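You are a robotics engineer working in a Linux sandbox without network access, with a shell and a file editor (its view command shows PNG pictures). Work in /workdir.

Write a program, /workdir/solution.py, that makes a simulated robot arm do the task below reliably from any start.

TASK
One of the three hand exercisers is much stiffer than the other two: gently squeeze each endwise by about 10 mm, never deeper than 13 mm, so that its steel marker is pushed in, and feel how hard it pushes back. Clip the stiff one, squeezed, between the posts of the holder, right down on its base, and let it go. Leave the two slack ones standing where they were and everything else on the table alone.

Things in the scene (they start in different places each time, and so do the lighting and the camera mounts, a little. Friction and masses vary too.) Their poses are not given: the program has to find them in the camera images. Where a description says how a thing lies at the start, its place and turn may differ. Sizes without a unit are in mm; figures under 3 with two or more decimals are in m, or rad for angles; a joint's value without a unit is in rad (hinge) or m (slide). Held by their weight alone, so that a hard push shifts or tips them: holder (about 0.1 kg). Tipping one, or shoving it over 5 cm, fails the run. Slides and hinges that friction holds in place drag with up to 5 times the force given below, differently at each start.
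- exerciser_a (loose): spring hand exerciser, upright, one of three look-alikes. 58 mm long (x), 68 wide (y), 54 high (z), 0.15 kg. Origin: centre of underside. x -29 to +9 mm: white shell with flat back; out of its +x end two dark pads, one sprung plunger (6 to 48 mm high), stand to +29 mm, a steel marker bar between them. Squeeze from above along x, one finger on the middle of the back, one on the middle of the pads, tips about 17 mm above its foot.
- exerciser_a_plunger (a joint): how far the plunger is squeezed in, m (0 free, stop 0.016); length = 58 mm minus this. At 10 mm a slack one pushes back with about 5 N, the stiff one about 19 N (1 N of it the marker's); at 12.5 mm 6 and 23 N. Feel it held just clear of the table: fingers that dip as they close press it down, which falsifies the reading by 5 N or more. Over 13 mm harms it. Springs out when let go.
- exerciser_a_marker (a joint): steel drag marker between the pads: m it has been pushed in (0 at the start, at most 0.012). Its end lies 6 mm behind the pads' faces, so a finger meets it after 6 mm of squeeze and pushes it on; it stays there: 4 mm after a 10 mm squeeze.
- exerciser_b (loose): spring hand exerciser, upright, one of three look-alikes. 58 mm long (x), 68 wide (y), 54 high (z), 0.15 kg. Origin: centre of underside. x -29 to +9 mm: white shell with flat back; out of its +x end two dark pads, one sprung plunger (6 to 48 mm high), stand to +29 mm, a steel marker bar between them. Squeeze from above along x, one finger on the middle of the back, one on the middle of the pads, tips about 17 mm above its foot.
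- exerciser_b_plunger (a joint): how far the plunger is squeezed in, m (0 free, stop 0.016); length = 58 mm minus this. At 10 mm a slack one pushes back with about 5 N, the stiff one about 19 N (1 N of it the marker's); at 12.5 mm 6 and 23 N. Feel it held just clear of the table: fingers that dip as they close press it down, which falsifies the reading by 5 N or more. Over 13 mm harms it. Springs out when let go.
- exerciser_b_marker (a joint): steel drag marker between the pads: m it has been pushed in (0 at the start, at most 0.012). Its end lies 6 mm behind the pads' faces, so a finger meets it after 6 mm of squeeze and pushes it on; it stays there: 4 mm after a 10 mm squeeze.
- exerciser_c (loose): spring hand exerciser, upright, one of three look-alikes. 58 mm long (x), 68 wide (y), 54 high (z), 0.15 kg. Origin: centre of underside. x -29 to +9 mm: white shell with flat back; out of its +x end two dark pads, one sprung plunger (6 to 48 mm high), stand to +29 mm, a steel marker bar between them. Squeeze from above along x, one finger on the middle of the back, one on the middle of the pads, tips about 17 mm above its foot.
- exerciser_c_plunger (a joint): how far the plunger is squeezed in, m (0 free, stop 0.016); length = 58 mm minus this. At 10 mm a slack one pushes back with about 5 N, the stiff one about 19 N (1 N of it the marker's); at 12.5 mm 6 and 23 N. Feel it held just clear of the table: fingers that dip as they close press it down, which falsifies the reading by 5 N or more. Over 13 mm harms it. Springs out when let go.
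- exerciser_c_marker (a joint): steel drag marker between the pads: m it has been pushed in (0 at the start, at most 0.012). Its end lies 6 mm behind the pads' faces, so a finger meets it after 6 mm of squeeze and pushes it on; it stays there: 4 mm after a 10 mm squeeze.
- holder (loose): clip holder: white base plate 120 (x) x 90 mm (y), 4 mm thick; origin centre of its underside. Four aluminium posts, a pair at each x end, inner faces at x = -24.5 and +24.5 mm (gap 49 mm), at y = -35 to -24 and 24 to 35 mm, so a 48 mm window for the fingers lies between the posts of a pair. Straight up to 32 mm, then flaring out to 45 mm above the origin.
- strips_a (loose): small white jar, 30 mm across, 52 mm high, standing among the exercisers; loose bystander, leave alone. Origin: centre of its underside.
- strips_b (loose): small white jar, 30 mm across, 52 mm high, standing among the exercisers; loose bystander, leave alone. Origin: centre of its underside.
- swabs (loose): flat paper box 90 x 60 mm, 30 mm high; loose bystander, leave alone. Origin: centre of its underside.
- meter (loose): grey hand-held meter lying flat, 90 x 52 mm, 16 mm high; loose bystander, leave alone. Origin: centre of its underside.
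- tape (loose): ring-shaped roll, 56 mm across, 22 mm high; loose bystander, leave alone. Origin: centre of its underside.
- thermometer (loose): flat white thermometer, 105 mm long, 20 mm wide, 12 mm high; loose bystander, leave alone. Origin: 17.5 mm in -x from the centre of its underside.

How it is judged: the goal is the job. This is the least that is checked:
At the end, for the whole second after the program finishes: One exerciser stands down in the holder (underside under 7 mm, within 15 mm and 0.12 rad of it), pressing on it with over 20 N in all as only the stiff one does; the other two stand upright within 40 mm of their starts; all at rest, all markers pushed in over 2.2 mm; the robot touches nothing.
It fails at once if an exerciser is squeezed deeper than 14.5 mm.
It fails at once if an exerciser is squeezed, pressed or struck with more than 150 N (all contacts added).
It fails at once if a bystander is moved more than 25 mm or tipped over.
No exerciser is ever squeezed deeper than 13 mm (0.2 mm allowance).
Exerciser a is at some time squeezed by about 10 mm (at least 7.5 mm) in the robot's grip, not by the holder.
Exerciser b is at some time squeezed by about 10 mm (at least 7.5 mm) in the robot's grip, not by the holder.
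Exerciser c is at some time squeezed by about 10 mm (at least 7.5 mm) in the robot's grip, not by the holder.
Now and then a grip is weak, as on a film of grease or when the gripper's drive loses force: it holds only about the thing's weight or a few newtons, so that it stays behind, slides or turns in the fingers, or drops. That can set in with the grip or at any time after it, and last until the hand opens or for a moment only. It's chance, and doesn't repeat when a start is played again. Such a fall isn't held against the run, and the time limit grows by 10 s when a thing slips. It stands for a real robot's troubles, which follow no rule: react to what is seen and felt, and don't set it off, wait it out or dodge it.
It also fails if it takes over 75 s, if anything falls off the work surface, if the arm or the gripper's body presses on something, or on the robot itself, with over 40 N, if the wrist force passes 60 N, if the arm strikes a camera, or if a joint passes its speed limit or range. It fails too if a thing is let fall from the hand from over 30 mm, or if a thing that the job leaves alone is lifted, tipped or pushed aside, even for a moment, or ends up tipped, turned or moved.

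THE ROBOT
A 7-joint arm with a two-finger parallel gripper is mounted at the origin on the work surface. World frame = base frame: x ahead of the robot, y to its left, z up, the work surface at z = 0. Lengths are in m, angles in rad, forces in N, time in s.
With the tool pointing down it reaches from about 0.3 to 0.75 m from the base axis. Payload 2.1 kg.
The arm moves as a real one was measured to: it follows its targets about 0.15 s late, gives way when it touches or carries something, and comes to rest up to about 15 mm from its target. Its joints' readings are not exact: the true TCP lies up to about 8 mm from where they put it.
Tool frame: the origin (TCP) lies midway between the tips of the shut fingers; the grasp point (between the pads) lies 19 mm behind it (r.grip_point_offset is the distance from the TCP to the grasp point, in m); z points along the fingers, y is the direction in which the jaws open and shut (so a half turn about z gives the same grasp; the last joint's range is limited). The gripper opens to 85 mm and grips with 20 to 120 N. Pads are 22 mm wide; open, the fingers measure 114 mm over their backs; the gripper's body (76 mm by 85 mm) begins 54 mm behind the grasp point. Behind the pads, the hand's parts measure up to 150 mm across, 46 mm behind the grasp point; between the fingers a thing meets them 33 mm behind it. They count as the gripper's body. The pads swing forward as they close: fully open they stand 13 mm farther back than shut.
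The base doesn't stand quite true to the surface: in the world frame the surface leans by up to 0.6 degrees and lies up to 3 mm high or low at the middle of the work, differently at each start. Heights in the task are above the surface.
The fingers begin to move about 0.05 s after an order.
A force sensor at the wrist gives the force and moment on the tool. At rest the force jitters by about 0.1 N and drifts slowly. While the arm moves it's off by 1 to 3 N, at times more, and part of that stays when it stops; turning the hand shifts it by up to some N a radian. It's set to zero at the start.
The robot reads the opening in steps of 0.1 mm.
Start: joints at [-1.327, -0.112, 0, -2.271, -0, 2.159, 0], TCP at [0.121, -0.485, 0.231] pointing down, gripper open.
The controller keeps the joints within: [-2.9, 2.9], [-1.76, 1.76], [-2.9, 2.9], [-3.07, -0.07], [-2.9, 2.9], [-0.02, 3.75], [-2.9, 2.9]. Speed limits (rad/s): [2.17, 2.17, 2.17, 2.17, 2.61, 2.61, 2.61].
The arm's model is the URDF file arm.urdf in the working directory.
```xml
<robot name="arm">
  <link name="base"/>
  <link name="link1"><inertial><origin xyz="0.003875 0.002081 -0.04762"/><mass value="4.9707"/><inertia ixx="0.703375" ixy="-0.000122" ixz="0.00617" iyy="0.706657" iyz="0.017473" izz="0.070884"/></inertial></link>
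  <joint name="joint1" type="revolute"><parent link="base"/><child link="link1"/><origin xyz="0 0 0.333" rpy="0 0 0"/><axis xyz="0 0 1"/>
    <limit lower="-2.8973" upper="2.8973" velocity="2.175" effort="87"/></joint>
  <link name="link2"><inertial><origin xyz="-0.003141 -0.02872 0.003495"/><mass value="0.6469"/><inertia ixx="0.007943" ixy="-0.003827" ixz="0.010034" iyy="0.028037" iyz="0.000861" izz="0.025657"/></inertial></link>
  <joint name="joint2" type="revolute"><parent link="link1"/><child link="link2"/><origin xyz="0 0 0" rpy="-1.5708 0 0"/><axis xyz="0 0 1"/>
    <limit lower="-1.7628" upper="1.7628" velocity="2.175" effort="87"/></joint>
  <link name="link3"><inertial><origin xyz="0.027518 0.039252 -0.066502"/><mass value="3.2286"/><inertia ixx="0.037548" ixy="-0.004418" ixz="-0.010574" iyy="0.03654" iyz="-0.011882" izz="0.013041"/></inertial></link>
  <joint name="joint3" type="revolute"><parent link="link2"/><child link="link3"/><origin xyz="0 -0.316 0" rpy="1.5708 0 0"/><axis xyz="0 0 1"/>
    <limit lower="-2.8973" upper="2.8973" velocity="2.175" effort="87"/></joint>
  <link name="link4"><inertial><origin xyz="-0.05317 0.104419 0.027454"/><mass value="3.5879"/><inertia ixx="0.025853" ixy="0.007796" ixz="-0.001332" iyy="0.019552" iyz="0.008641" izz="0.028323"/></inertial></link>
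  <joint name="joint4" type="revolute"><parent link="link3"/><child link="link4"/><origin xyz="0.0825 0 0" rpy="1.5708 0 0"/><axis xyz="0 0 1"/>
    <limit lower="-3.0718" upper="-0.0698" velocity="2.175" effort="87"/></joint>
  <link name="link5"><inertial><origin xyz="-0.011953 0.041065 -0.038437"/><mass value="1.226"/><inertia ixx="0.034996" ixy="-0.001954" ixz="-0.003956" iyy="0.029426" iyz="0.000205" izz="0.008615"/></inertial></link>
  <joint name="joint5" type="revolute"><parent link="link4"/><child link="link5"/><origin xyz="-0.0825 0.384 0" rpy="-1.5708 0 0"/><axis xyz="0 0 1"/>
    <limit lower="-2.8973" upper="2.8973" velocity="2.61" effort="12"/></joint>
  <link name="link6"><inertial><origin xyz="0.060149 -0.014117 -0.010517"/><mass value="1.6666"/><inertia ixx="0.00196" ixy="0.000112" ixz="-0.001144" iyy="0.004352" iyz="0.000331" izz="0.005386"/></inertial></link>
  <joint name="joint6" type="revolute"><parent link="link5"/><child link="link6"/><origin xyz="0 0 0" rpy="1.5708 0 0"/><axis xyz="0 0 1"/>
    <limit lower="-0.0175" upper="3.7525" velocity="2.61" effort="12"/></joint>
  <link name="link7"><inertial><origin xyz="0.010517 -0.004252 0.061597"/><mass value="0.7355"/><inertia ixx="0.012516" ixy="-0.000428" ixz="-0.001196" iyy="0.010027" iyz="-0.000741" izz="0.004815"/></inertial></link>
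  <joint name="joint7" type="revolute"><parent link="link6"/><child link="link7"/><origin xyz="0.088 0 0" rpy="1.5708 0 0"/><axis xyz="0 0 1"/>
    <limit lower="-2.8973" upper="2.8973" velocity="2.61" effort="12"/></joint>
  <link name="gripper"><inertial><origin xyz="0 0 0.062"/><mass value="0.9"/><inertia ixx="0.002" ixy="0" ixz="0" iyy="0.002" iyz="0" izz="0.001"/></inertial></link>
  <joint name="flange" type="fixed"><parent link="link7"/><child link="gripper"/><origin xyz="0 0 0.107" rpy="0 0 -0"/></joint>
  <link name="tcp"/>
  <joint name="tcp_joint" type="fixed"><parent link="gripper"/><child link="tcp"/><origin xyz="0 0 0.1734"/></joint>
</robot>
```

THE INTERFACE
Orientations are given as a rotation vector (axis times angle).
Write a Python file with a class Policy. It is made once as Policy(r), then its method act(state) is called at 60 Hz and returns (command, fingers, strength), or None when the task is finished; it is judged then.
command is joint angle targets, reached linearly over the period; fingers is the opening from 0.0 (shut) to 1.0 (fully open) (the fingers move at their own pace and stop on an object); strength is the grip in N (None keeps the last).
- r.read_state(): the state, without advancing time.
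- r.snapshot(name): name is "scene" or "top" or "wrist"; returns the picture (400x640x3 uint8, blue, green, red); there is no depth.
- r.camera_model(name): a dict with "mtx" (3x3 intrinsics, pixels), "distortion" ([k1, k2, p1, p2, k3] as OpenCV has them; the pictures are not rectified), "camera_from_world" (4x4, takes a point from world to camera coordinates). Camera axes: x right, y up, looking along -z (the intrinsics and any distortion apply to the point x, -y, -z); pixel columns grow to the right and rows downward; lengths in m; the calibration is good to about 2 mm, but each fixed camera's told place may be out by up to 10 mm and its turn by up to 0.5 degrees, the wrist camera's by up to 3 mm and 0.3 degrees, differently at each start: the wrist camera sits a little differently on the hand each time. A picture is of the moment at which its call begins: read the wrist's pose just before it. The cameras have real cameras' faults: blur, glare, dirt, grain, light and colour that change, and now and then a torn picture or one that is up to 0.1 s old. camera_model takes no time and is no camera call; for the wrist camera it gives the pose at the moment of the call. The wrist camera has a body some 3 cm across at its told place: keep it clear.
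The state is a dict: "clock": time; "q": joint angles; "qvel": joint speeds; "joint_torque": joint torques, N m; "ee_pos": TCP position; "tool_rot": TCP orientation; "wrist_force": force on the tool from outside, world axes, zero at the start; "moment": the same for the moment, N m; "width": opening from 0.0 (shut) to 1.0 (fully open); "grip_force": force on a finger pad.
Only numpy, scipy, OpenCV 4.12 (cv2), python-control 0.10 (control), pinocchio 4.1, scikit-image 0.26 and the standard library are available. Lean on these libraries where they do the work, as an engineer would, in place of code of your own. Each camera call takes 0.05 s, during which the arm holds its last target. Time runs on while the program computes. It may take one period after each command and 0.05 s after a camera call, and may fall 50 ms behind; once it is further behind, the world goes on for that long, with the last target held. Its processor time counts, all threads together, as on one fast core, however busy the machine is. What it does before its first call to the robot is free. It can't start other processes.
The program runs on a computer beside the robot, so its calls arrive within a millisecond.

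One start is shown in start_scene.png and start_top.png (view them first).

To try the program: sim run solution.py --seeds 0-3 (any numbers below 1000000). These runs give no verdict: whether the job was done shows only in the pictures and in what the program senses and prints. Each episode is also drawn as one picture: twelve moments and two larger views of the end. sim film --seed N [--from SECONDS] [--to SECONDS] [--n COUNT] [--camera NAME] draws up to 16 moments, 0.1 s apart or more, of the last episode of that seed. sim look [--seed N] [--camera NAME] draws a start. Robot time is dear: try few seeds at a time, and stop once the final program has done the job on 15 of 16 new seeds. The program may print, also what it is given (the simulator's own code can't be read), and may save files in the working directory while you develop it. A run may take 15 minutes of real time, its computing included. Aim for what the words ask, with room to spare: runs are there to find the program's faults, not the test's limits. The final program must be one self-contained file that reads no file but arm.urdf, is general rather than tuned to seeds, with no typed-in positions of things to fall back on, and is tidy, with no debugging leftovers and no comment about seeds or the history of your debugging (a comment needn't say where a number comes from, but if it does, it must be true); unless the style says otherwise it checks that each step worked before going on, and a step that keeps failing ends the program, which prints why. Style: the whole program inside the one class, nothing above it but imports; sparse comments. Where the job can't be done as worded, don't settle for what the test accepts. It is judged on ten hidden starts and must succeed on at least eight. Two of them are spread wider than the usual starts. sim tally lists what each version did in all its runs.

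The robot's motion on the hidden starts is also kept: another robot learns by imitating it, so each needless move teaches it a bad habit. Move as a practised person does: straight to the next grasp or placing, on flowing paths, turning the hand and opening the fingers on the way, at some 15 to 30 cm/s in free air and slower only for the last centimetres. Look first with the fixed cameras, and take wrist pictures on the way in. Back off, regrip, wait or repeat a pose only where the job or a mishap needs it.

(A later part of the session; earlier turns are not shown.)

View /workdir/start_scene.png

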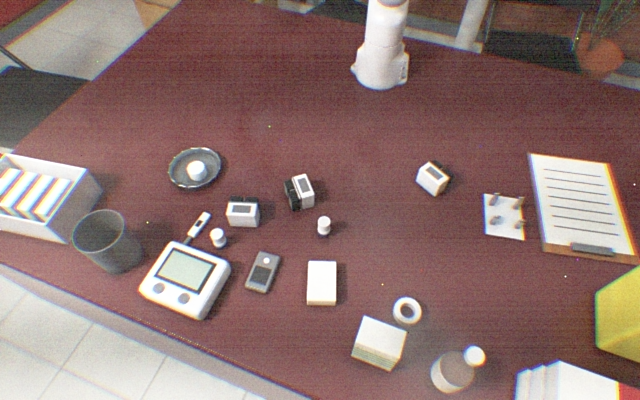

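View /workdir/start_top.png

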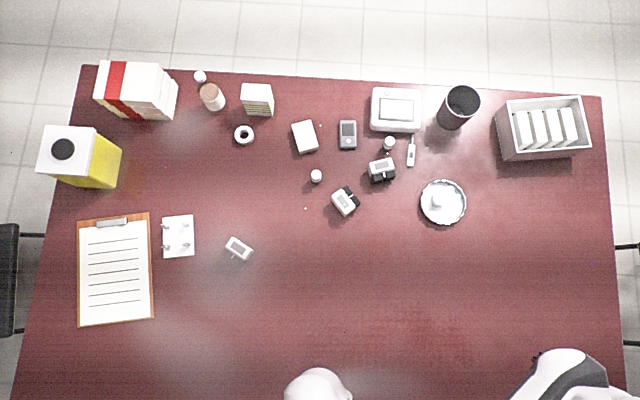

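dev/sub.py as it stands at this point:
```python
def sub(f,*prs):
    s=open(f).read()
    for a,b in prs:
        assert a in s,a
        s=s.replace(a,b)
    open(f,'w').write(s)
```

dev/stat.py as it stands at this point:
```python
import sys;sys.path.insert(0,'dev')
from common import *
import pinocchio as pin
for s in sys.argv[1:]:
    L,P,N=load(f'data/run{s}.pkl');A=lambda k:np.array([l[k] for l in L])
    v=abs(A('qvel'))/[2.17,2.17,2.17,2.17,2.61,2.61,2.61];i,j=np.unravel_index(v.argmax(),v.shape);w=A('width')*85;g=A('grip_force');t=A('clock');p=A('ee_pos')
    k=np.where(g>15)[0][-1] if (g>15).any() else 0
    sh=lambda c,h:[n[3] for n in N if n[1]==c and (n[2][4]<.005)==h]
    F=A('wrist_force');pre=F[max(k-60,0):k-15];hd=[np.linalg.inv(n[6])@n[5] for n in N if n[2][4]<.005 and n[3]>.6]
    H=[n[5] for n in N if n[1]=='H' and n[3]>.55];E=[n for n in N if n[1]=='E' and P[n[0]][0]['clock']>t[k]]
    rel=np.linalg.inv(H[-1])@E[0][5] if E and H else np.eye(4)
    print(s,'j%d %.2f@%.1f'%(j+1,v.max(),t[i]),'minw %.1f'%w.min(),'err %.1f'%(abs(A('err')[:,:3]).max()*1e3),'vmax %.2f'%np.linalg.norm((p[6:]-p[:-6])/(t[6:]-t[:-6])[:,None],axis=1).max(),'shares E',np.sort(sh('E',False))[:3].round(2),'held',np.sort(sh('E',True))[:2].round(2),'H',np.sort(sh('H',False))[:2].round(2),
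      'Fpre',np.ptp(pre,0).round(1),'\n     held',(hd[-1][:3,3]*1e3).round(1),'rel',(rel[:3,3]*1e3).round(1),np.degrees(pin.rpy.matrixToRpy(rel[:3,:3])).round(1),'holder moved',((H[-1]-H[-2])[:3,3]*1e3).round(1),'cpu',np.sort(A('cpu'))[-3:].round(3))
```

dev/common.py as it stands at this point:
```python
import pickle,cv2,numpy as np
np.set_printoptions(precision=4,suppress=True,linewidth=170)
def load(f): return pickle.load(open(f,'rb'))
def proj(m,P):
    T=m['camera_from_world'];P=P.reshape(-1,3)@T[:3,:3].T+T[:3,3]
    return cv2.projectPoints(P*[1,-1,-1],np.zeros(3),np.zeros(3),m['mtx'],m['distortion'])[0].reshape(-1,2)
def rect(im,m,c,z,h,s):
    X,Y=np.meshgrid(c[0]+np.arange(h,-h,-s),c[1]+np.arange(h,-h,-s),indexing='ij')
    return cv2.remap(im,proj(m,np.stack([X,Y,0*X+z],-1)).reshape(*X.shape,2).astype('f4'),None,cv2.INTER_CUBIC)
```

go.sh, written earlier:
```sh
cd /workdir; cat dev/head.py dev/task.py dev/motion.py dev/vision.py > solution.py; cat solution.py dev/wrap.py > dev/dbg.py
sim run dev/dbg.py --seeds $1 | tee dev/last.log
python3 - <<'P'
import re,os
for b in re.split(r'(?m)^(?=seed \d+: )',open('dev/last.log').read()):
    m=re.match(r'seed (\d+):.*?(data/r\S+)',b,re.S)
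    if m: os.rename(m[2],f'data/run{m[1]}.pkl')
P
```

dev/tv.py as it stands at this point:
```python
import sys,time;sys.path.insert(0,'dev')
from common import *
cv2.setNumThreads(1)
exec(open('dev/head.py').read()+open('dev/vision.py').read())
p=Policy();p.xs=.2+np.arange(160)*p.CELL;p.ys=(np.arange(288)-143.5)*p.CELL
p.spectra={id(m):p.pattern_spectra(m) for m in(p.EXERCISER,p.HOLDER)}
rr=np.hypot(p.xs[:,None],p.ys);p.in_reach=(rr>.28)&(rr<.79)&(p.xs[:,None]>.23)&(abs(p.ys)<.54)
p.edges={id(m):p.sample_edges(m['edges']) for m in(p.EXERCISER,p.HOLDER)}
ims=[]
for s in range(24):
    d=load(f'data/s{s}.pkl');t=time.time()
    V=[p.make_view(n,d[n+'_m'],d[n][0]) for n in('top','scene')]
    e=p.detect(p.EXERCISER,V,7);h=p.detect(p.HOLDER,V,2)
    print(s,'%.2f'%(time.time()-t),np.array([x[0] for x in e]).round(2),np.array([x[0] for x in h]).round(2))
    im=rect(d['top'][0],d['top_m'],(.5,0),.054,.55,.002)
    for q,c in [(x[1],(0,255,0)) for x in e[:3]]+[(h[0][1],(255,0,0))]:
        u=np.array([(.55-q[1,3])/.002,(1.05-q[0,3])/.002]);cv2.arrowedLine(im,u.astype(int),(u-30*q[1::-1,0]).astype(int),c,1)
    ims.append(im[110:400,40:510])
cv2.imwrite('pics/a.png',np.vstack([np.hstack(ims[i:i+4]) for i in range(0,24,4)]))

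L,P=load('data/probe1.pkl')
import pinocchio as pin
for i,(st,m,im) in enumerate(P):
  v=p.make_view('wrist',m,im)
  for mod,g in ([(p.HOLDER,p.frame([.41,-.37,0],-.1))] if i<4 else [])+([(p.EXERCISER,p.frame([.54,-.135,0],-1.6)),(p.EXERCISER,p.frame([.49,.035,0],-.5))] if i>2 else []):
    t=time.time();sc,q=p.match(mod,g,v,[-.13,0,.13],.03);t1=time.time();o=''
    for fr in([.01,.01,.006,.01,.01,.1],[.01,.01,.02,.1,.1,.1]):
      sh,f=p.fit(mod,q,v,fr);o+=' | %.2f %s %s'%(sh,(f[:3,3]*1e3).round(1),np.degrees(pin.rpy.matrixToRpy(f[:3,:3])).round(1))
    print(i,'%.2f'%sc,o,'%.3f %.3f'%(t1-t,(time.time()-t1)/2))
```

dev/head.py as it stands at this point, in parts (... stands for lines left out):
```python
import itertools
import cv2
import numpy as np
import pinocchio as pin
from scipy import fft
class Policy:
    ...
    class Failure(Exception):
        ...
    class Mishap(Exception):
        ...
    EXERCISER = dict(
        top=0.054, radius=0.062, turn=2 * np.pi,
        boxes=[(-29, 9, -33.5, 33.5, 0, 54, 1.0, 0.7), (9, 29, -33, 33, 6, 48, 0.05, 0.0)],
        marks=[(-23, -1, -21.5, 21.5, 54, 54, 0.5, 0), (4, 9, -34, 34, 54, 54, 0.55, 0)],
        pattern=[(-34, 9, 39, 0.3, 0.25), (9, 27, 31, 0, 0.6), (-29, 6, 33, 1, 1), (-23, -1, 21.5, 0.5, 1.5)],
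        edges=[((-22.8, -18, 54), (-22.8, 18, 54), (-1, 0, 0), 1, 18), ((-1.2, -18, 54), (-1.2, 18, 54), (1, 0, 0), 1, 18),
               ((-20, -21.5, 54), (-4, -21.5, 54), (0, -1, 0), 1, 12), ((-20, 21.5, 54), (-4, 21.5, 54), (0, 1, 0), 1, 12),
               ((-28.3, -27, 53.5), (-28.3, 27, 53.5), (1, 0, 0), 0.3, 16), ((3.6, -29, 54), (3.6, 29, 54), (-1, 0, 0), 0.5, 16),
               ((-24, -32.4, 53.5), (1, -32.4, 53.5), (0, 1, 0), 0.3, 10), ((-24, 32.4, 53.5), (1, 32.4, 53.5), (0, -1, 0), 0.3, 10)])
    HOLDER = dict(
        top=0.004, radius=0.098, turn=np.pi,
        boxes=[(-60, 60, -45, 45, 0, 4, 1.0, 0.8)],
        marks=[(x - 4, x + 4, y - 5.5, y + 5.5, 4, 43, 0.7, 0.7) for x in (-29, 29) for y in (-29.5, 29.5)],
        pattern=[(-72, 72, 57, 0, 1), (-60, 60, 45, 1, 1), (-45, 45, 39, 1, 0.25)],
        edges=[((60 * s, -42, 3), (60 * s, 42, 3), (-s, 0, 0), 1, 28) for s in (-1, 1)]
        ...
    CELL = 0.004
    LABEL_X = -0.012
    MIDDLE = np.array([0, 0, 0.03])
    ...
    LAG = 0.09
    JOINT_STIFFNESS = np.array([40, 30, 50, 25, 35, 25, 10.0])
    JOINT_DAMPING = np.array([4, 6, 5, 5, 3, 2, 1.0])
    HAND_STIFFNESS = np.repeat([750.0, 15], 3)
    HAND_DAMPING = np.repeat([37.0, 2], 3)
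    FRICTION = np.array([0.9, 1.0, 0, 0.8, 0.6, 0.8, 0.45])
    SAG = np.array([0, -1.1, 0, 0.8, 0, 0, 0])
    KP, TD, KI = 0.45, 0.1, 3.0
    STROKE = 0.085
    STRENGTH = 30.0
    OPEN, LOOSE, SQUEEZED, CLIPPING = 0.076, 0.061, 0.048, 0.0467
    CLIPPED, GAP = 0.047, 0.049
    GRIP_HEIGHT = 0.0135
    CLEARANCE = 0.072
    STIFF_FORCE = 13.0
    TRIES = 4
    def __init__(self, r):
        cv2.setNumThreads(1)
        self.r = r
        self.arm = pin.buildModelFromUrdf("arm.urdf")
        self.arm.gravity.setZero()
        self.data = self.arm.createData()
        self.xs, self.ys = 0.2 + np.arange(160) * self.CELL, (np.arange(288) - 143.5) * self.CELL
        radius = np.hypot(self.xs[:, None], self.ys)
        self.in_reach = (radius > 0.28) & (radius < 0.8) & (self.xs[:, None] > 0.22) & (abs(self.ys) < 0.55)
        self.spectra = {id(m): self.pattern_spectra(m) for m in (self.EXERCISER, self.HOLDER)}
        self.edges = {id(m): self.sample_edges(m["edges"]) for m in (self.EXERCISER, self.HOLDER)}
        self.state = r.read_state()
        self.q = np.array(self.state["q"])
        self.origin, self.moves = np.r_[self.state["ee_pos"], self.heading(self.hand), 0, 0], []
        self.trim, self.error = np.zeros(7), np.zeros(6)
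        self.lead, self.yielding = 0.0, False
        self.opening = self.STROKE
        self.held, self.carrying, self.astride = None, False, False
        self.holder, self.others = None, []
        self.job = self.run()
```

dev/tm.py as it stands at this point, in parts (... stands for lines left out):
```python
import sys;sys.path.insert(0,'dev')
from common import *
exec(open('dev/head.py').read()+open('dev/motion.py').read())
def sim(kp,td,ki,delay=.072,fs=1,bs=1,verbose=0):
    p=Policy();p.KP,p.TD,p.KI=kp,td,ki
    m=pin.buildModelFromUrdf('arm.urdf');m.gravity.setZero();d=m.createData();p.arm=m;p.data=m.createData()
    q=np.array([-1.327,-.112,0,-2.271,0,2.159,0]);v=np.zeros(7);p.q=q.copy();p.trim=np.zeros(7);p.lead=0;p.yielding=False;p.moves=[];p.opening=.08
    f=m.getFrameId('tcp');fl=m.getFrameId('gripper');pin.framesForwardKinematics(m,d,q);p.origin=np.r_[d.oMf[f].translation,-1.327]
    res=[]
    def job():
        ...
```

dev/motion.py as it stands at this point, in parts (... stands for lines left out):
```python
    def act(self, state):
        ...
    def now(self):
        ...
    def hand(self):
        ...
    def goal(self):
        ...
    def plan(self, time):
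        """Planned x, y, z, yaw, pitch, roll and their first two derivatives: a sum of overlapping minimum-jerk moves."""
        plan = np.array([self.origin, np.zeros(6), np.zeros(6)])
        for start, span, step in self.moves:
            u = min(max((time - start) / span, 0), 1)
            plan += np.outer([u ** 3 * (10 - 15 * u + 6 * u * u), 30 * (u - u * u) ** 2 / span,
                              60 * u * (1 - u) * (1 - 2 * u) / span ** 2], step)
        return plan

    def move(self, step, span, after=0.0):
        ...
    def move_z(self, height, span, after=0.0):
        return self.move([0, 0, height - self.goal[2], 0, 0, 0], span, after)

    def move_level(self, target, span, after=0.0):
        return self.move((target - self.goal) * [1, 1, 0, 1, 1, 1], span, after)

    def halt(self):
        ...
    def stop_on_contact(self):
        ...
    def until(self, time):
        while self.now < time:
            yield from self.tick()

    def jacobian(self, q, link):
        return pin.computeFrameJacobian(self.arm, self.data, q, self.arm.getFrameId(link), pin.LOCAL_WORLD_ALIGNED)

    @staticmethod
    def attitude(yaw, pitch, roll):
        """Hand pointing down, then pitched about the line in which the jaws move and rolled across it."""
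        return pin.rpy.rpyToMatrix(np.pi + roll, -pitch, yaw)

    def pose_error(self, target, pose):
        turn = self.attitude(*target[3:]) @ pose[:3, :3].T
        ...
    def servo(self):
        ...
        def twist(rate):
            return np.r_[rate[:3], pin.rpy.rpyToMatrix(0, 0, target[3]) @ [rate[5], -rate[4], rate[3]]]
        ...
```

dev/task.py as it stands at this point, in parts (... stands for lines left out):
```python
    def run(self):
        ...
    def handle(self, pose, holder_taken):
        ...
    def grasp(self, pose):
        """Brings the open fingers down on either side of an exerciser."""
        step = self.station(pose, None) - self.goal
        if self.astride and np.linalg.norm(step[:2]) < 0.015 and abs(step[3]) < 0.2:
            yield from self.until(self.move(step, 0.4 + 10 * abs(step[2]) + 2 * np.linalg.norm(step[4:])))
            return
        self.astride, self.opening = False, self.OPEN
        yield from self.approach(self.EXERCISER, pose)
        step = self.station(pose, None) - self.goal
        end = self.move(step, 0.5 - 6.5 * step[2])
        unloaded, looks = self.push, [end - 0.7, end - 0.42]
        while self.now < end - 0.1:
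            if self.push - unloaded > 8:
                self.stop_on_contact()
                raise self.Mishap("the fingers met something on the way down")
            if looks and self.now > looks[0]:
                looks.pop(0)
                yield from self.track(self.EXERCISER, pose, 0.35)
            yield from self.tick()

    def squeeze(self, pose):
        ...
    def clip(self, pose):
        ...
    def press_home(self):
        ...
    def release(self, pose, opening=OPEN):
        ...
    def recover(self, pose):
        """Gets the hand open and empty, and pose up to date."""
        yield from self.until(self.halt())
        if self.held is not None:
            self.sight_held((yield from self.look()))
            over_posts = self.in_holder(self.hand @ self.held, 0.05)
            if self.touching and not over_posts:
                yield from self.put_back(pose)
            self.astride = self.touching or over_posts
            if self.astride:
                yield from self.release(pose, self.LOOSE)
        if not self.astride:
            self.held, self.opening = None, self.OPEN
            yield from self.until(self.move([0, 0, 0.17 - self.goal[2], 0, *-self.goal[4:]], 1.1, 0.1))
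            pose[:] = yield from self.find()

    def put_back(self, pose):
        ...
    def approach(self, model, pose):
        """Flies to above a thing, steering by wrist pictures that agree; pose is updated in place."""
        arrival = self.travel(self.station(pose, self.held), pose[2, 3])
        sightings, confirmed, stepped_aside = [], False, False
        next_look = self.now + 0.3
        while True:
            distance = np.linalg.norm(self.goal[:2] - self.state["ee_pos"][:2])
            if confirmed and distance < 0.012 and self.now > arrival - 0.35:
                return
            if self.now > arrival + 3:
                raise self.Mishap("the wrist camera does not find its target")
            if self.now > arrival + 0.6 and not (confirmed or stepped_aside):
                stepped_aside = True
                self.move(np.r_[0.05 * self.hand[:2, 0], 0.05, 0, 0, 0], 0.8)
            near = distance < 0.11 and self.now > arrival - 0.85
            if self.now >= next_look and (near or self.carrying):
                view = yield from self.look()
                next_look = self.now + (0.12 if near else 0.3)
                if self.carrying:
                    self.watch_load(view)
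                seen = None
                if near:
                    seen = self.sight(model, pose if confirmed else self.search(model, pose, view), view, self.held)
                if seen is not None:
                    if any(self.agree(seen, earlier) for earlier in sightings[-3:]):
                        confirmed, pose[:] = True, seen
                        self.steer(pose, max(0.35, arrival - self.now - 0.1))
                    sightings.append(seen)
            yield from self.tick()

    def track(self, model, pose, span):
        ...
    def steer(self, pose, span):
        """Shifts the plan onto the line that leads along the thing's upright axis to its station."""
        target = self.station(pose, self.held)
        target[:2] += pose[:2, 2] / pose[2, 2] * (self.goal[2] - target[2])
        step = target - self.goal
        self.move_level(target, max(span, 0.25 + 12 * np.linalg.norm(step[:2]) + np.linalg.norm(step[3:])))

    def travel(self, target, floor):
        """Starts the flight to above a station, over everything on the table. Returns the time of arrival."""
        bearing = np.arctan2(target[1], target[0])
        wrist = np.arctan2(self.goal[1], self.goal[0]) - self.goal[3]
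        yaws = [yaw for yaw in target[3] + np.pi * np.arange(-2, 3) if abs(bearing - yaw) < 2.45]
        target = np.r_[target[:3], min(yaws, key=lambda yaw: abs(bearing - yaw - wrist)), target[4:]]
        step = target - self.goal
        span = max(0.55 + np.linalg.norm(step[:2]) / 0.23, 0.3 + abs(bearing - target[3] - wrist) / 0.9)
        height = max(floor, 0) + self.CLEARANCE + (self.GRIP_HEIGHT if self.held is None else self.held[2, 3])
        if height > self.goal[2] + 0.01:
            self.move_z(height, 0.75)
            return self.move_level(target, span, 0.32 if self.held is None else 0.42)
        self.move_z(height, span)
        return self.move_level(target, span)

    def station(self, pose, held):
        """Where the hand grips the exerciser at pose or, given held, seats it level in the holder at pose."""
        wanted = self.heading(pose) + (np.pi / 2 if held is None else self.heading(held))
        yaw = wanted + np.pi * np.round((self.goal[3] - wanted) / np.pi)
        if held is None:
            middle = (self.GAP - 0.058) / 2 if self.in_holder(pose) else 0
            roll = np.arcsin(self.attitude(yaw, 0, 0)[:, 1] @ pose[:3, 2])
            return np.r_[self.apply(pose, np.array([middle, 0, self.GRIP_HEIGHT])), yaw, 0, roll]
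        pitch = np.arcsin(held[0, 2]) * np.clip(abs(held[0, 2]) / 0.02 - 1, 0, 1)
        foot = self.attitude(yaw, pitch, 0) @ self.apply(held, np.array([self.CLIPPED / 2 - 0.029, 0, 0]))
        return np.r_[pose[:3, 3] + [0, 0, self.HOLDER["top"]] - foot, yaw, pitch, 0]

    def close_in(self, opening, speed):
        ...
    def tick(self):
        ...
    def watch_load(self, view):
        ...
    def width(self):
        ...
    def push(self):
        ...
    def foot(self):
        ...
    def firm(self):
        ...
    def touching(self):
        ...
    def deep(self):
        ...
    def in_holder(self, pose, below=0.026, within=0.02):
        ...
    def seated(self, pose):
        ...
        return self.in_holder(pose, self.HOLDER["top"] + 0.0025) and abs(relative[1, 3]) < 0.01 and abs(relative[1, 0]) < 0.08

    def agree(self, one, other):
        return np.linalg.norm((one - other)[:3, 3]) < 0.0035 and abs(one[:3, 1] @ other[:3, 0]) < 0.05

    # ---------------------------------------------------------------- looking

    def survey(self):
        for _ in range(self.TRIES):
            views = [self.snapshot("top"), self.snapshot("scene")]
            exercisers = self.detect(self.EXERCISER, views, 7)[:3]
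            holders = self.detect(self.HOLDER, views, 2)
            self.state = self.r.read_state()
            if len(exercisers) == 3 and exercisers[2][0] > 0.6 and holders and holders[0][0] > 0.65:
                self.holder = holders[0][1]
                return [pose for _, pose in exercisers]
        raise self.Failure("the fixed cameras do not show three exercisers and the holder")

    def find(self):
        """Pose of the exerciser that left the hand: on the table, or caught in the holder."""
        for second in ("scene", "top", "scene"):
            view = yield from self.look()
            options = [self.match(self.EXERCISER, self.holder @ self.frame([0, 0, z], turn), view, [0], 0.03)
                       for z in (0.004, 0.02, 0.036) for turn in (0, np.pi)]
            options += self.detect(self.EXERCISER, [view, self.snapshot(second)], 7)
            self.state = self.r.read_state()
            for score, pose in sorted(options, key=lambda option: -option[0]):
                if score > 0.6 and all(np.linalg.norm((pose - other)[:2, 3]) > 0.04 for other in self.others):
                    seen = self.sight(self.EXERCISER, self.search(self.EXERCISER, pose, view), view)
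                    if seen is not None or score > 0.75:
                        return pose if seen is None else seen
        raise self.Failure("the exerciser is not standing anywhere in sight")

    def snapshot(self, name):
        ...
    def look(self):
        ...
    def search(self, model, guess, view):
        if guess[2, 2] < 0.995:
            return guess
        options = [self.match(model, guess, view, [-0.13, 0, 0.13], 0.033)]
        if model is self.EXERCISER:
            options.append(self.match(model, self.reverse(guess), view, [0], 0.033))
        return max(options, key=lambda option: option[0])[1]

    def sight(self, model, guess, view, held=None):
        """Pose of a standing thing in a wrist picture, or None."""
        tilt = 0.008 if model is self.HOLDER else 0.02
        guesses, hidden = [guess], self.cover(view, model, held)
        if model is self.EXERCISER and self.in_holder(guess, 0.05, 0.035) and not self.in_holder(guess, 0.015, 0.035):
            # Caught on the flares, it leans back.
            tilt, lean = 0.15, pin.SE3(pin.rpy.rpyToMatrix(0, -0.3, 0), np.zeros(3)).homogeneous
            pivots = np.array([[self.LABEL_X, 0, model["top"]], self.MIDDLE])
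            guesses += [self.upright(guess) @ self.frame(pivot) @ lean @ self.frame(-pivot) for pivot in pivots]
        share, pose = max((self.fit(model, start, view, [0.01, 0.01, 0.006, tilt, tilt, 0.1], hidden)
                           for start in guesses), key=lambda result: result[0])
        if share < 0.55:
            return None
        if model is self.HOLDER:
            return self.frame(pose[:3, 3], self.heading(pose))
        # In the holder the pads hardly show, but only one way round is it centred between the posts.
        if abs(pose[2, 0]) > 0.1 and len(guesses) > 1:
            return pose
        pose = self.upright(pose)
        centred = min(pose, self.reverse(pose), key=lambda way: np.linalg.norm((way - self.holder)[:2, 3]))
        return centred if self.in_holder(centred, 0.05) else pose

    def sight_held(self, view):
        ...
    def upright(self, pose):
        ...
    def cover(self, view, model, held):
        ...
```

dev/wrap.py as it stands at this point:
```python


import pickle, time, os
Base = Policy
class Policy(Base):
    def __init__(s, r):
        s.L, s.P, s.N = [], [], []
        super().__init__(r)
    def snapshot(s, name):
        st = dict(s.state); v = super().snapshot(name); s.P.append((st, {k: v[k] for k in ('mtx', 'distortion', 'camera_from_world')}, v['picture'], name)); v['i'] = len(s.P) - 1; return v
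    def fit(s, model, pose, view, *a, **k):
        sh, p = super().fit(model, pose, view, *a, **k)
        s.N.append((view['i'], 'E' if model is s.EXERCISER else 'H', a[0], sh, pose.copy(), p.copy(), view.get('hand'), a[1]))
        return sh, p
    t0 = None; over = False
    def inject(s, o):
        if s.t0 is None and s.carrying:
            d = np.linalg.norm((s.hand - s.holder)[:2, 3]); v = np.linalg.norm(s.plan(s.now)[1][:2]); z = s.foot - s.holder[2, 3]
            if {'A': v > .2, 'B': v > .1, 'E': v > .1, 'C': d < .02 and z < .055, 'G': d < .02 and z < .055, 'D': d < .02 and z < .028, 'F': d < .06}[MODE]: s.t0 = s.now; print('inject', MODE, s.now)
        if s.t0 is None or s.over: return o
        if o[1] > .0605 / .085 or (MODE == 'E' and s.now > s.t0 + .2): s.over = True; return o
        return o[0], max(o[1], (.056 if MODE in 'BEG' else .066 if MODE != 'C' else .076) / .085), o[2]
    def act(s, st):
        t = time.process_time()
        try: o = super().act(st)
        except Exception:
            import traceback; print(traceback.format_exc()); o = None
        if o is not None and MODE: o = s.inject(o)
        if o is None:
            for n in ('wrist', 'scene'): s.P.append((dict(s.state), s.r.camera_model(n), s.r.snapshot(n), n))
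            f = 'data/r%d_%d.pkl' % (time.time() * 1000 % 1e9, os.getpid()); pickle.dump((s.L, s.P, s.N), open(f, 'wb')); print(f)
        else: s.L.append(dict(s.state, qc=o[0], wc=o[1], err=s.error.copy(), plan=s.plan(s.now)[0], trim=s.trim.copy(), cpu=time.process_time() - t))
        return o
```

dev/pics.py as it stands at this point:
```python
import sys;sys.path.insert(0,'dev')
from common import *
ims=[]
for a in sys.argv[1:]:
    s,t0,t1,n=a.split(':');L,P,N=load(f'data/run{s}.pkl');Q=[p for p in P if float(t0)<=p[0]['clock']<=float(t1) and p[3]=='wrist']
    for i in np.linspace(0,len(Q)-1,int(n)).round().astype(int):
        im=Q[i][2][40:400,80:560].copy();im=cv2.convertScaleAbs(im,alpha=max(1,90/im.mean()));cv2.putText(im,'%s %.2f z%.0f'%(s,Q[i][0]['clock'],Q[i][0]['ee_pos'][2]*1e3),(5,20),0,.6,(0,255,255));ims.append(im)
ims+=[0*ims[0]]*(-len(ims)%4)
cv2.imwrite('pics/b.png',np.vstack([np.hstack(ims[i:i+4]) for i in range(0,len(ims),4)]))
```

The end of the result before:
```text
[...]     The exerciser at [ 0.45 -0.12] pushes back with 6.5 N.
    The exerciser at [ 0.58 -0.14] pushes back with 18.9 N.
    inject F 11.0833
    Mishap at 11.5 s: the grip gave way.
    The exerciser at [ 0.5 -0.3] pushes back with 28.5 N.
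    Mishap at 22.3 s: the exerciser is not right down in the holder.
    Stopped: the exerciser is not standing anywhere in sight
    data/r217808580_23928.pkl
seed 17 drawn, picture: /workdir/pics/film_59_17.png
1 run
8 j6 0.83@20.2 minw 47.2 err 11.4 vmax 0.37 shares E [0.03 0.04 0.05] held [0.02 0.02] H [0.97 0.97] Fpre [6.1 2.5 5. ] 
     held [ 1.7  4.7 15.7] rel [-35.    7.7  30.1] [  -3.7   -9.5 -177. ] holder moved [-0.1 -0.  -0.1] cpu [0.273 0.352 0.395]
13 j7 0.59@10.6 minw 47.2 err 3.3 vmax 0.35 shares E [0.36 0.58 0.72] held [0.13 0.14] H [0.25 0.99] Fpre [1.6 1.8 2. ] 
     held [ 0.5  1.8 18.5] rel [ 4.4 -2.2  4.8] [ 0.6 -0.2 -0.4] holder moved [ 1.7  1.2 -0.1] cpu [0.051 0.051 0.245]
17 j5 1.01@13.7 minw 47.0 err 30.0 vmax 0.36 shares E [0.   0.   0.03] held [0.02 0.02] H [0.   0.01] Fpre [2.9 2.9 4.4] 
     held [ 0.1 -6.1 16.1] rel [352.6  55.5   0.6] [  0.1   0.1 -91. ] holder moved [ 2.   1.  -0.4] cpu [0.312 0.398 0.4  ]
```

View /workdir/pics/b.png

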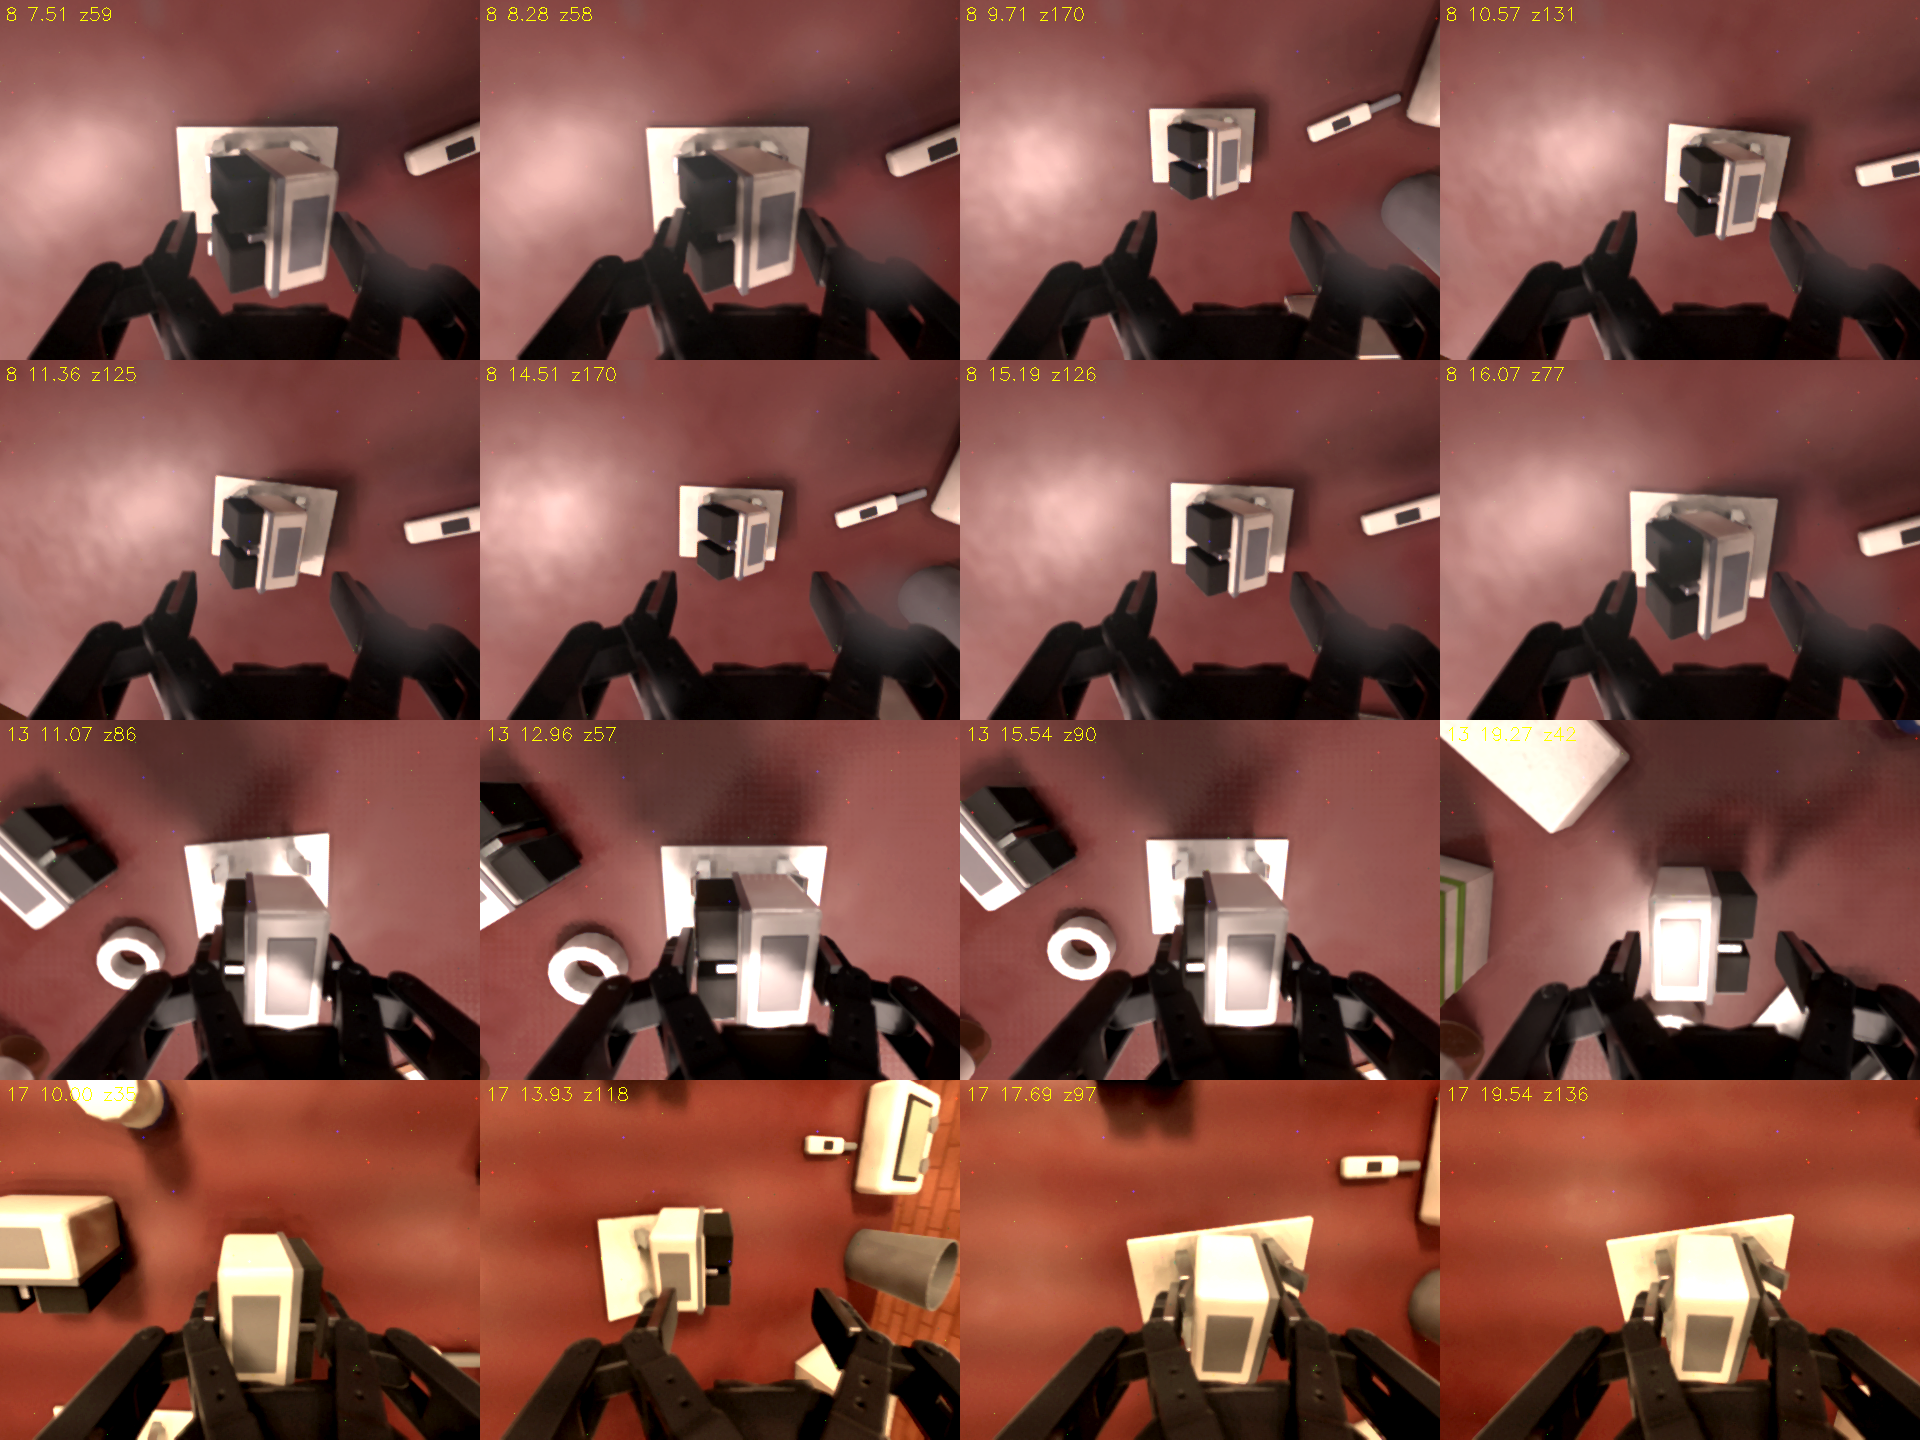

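```bash
cd /workdir; python3 - <<'E'
import sys;sys.path.insert(0,'dev')
from sub import sub
sub('dev/head.py',('self.heading(self.hand), 0, 0], []','self.heading(self.hand), 0], []'))
sub('dev/motion.py',('yaw, pitch, roll and','yaw, pitch and'),('np.zeros(6), np.zeros(6)','np.zeros(5), np.zeros(5)'),('self.goal[2], 0, 0, 0]','self.goal[2], 0, 0]'),('[1, 1, 0, 1, 1, 1], span','[1, 1, 0, 1, 1], span'),
('pitch, roll):','pitch):'),(' and rolled across it',''),('np.pi + roll','np.pi'),('[rate[5], -rate[4]','[0, -rate[4]'))
s=open('dev/task.py').read();a=s.index('        guesses, hidden');b=s.index('        if share < 0.55')
s=s[:a]+'        share, pose = self.fit(model, guess, view, [0.01, 0.01, 0.006, tilt, tilt, 0.1], self.cover(view, model, held))\n'+s[b:]
open('dev/task.py','w').write(s)
sub('dev/task.py',('0.05, 0, 0, 0], 0.8','0.05, 0, 0], 0.8'),('*-self.goal[4:]]','-self.goal[4]]'),('target[4:]]','target[4]]'),('pitch, 0) @','pitch) @'),('yaw, pitch, 0]','yaw, pitch]'),
('''            roll = np.arcsin(self.attitude(yaw, 0, 0)[:, 1] @ pose[:3, 2])
''',''),('yaw, 0, roll]','yaw, 0]'),('2 * np.linalg.norm(step[4:])','2 * abs(step[4])'),
('''        """Shifts the plan onto the line that leads along the thing's upright axis to its station."""
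''',''),('''        target[:2] += pose[:2, 2] / pose[2, 2] * (self.goal[2] - target[2])
''',''),('+ np.linalg.norm(step[3:])))','+ 2 * np.linalg.norm(step[3:])))'),
('''        if abs(pose[2, 0]) > 0.1 and len(guesses) > 1:
            return pose
''',''),('''        if guess[2, 2] < 0.995:
            return guess
''',''))
sub('dev/wrap.py',("'F': d < .06","'F': d < .06, 'H': z > .045"))
E
bash dev/go.sh 4 H; bash dev/go.sh 20-22 A; python3 dev/stat.py 4 20 21 22; python3 dev/pics.py 4:7:9:2 20:7.5:9:2 21:11:14:2 22:7.5:9:2
```

View /workdir/pics/b.png

```text
seed 4: ran (9.5 s, 0.28 s of it while the program computed)
  peaks (forces smoothed over 0.04 s; joint_speed as a share of its limit): {'wrist_N': 2.51, 'joint_speed': 0.37}
  printed:
    The exerciser at [ 0.57 -0.09] pushes back with 17.2 N.
    inject H 5.6583
    Mishap at 6.0 s: the grip gave way.
    Stopped: the exerciser is not standing anywhere in sight
    data/r217880251_27337.pkl
seed 4 drawn, picture: /workdir/pics/film_60_4.png
1 run
seed 20: ran (10.14 s, 0.28 s of it while the program computed)
  peaks (forces smoothed over 0.04 s; joint_speed as a share of its limit): {'wrist_N': 2.5, 'joint_speed': 0.36}
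  printed:
    The exerciser at [ 0.52 -0.14] pushes back with 18.1 N.
    inject A 5.9833
    Mishap at 6.7 s: the grip gave way.
    Stopped: the exerciser is not standing anywhere in sight
    data/r217932802_28960.pkl
seed 21: ran (14.86 s, 0.21 s of it while the program computed)
  peaks (forces smoothed over 0.04 s; joint_speed as a share of its limit): {'wrist_N': 3.12, 'joint_speed': 0.56}
  printed:
    The exerciser at [ 0.69 -0.14] pushes back with 7.2 N.
    The exerciser at [ 0.58 -0.07] pushes back with 19.4 N.
    inject A 10.7167
    Mishap at 11.5 s: the grip gave way.
    Stopped: the exerciser is not standing anywhere in sight
    data/r217943600_28962.pkl
seed 22: ran (9.99 s, 0.28 s of it while the program computed)
  peaks (forces smoothed over 0.04 s; joint_speed as a share of its limit): {'wrist_N': 3.32, 'joint_speed': 0.54}
  printed:
    The exerciser at [ 0.52 -0.18] pushes back with 19.4 N.
    inject A 5.9083
    Mishap at 6.5 s: the grip gave way.
    Stopped: the exerciser is not standing anywhere in sight
    data/r217930551_28961.pkl
seed 20 drawn, picture: /workdir/pics/film_63_20.png
seed 21 drawn, picture: /workdir/pics/film_63_21.png
seed 22 drawn, picture: /workdir/pics/film_63_22.png
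3 run
Traceback (most recent call last):
  File "/workdir/dev/stat.py", line 13, in <module>
    'Fpre',np.ptp(pre,0).round(1),'\n     held',(hd[-1][:3,3]*1e3).round(1),'rel',(rel[:3,3]*1e3).round(1),np.degrees(pin.rpy.matrixToRpy(rel[:3,:3])).round(1),'holder moved',((H[-1]-H[-2])[:3,3]*1e3).round(1),'cpu',np.sort(A('cpu'))[-3:].round(3))
                                                                                                                                                                                 ~^^^^
IndexError: list index out of range
```

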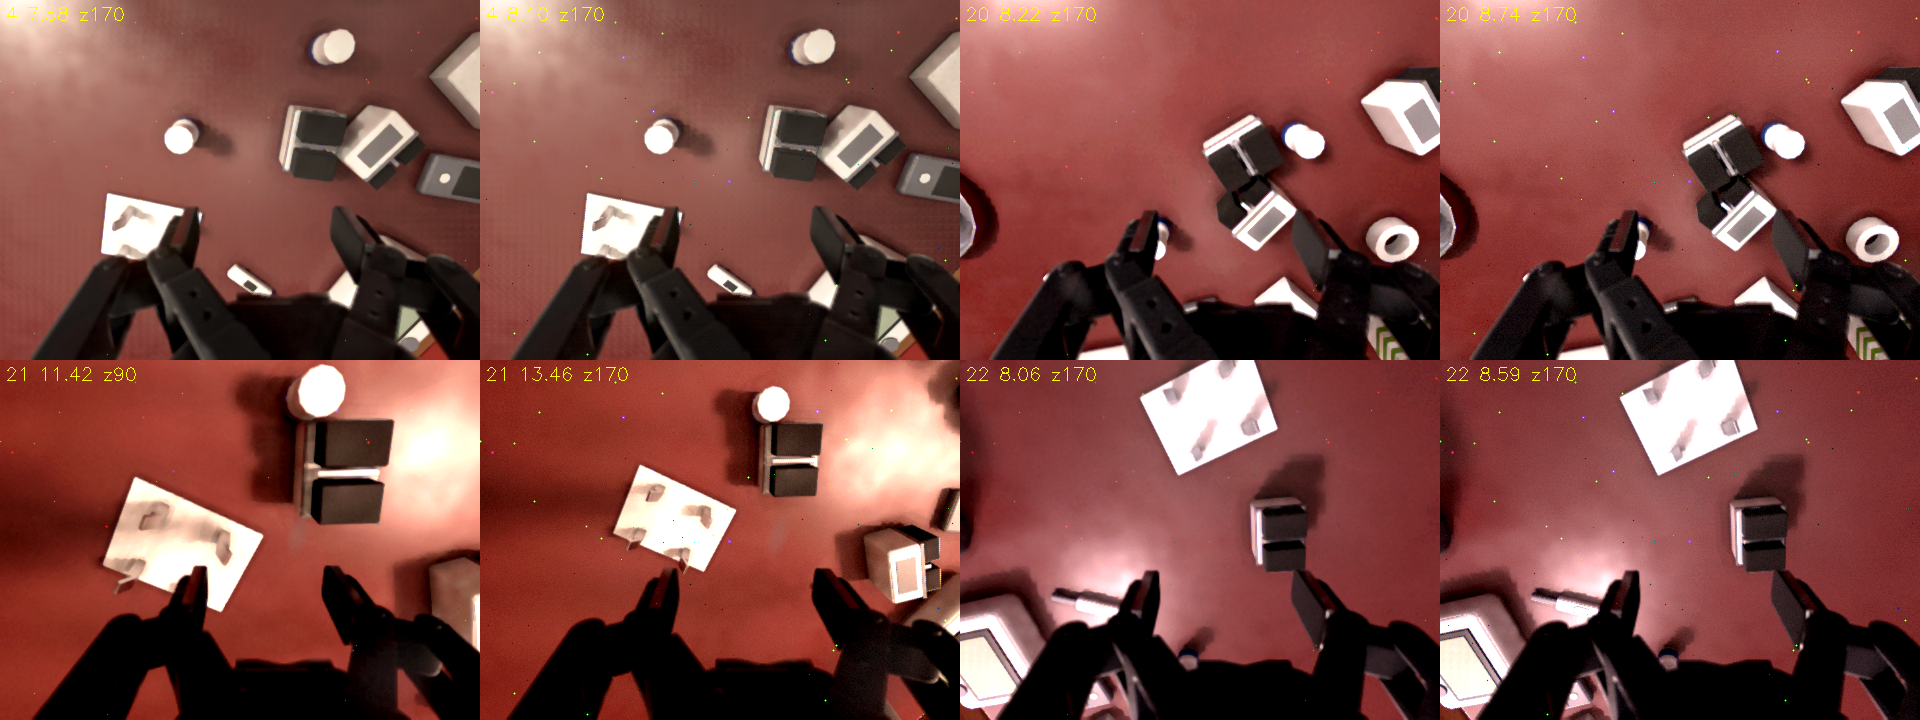

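```bash
cd /workdir; cat > dev/chk.py <<'E'
import sys;sys.path.insert(0,'dev')
from common import *
for s in sys.argv[1:]:
    L,P,N=load(f'data/run{s}.pkl');A=lambda k:np.array([l[k] for l in L]);t=A('clock');g=A('grip_force');w=A('width')*85;F=A('wrist_force')
    on=np.diff((w<48.6).astype(int));o=''
    for a,b in zip(np.where(on==1)[0],np.where(on==-1)[0]): o+=' [g %.1f..%.1f w %.1f dFz %.1f]'%(g[a+4:b-5].min(),g[a+4:b-5].max(),w[a:b].min(),F[a+8:a+16,2].mean()-F[a-28:a-22,2].mean())
    i=[k for k,n in enumerate(N) if n[2][4]<.005];hd=np.array([(np.linalg.inv(N[k][6])@N[k][5])[:3,3] for k in i if N[k][3]>.6])
    pre=[n for n in N[:i[0]] if n[3]>.55][-1]
    print(s,o,'clear %.1f'%((N[i[0]][5][2,3]-pre[5][2,3])*1e3),'slide',(np.ptp(hd,0)*1e3).round(1),'open-finger touch %.1f'%g[w>66].max())
E
python3 dev/chk.py 2 5 6 7 9 11 12 14 15 16 18 19
python3 - <<'E'
import sys;sys.path.insert(0,'dev')
from sub import sub
s=open('dev/task.py').read();a=s.index('    def survey');b=s.index('    def find')
s=s[:a]+'''    def survey(self):
        """Notes the holder's pose and returns the exercisers', taking new pictures while the view is poor."""
        best = (0, None, None)
        for _ in range(self.TRIES):
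            views = [self.snapshot("top"), self.snapshot("scene")]
            exercisers = self.detect(self.EXERCISER, views, 7)[:3]
            holders = self.detect(self.HOLDER, views, 3)
            score = min(exercisers[2][0], holders[0][0]) if len(exercisers) == 3 and holders else 0
            if score > best[0]:
                best = (score, holders[0][1], [pose for _, pose in exercisers])
            if score > 0.73:
                break
        self.state = self.r.read_state()
        score, self.holder, poses = best
        if score < 0.6:
            raise self.Failure("the fixed cameras do not show three exercisers and the holder")
        return poses

'''+s[b:]
open('dev/task.py','w').write(s)
sub('dev/task.py',('is not standing anywhere in sight"','is not standing anywhere in sight; it may have toppled"'))
sub('dev/wrap.py',("'F': d < .06","'F': d < .06, 'I': True, 'J': True"),("if s.t0 is None and s.carrying:","if s.t0 is None and MODE == 'J' and o[1] < .058 / .085: s.t0 = s.now; print('inject J')\n        if s.t0 is None and s.carrying:"),("'BEG'","'BEGJ'"))
E
bash dev/go.sh 4 I; bash dev/go.sh 23 J;  bash dev/go.sh 20 B
```

```text
2  [g 6.2..6.2 w 48.1 dFz -2.0] [g 7.0..7.0 w 48.1 dFz -1.2] [g 18.8..20.3 w 47.3 dFz -1.3] clear 2.3 slide [ 1.7 10.1  1.6] open-finger touch 0.0
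5  [g 6.2..6.3 w 48.1 dFz -1.4] [g 4.5..5.7 w 48.1 dFz -1.5] [g 18.0..20.6 w 47.0 dFz -1.8] clear 4.2 slide [1.3 0.7 0.9] open-finger touch 0.0
6  [g 7.7..7.7 w 48.1 dFz -1.0] [g 7.7..7.7 w 48.1 dFz -1.8] [g 20.1..24.0 w 47.2 dFz -1.2] clear 4.4 slide [0.6 0.7 0.4] open-finger touch 0.0
7  [g 5.9..5.9 w 48.1 dFz -0.6] [g 4.9..4.9 w 48.1 dFz -1.1] [g 18.9..21.6 w 47.0 dFz -1.2] clear 2.8 slide [1.7 0.6 1.7] open-finger touch 0.0
9  [g 6.9..6.9 w 48.1 dFz -1.8] [g 3.9..5.4 w 48.1 dFz -1.3] [g 18.5..20.8 w 47.0 dFz -1.2] clear 3.7 slide [0.5 0.5 0.2] open-finger touch 0.0
11  [g 6.4..6.4 w 48.1 dFz -1.3] [g 5.9..5.9 w 48.1 dFz -1.8] [g 18.7..20.6 w 47.0 dFz -1.5] clear 5.3 slide [1.1 0.7 0.9] open-finger touch 0.0
12  [g 7.8..7.8 w 48.1 dFz -1.5] [g 6.6..6.6 w 48.1 dFz -1.5] [g 19.4..21.2 w 47.0 dFz -1.9] clear 3.8 slide [0.5 0.7 0.4] open-finger touch 0.0
14  [g 6.8..6.8 w 48.1 dFz -2.3] [g 6.6..6.6 w 48.1 dFz -2.5] [g 18.5..20.3 w 47.0 dFz -2.0] clear 2.6 slide [1.8 1.  1.5] open-finger touch 0.0
15  [g 6.7..6.7 w 48.1 dFz -1.3] [g 18.5..20.6 w 47.0 dFz -1.0] [g 7.6..7.7 w 48.1 dFz -1.5] clear 5.4 slide [0.6 0.6 0.5] open-finger touch 0.0
16  [g 20.1..22.6 w 47.0 dFz -1.2] [g 7.9..7.9 w 48.1 dFz -2.9] [g 6.8..6.8 w 48.1 dFz -0.5] clear 5.7 slide [0.7 0.7 0.4] open-finger touch 0.0
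18  [g 19.2..21.8 w 47.0 dFz -1.5] [g 4.0..6.0 w 48.1 dFz -0.9] [g 6.0..6.1 w 48.1 dFz -1.2] clear 3.6 slide [0.8 0.7 0.6] open-finger touch 0.0
19  [g 6.8..6.8 w 48.1 dFz -1.4] [g 6.4..6.4 w 48.1 dFz -1.1] [g 17.4..19.4 w 47.0 dFz -1.4] clear 3.9 slide [0.5 0.7 0.5] open-finger touch 0.0
seed 4: ran (26.67 s, 0.13 s of it while the program computed)
  peaks (forces smoothed over 0.04 s; joint_speed as a share of its limit): {'wrist_N': 4.67, 'joint_speed': 0.57}
  printed:
    The exerciser at [ 0.57 -0.09] pushes back with 17.2 N.
    inject I 5.1333
    Mishap at 5.4 s: the grip gave way.
    The exerciser at [ 0.58 -0.09] pushes back with 17.2 N.
    The exerciser at [ 0.69 -0.02] pushes back with 4.9 N.
    The exerciser at [0.55 0.13] pushes back with 6.5 N.
    Done: the stiff exerciser is in the holder.
    data/r218091623_1575.pkl
seed 4 drawn, picture: /workdir/pics/film_64_4.png
1 run
seed 23: ran (30.57 s, 0.24 s of it while the program computed)
  peaks (forces smoothed over 0.04 s; joint_speed as a share of its limit): {'wrist_N': 4.05, 'joint_speed': 0.57}
  printed:
    inject J
    Mishap at 5.1 s: no proper squeeze (1.3 N at 56.0 mm).
    The exerciser at [ 0.55 -0.08] pushes back with 5.1 N.
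    The exerciser at [ 0.66 -0.1 ] pushes back with 6.0 N.
    Mishap at 17.7 s: the exerciser is not seen standing.
    The exerciser at [0.46 0.19] pushes back with 18.6 N.
    Done: the stiff exerciser is in the holder.
    data/r218210471_4265.pkl
seed 23 drawn, picture: /workdir/pics/film_65_23.png
1 run
seed 20: ran (31.62 s, 0.31 s of it while the program computed)
  peaks (forces smoothed over 0.04 s; joint_speed as a share of its limit): {'wrist_N': 5.22, 'joint_speed': 0.57}
  printed:
    The exerciser at [ 0.52 -0.14] pushes back with 18.1 N.
    inject B 5.8083
    Mishap at 6.4 s: the grip gave way.
    The exerciser at [ 0.52 -0.14] pushes back with 16.3 N.
    The exerciser at [0.57 0.05] pushes back with 7.2 N.
    The exerciser at [0.5  0.24] pushes back with 6.6 N.
    Done: the stiff exerciser is in the holder.
    data/r218308682_7884.pkl
seed 20 drawn, picture: /workdir/pics/film_66_20.png
1 run
```

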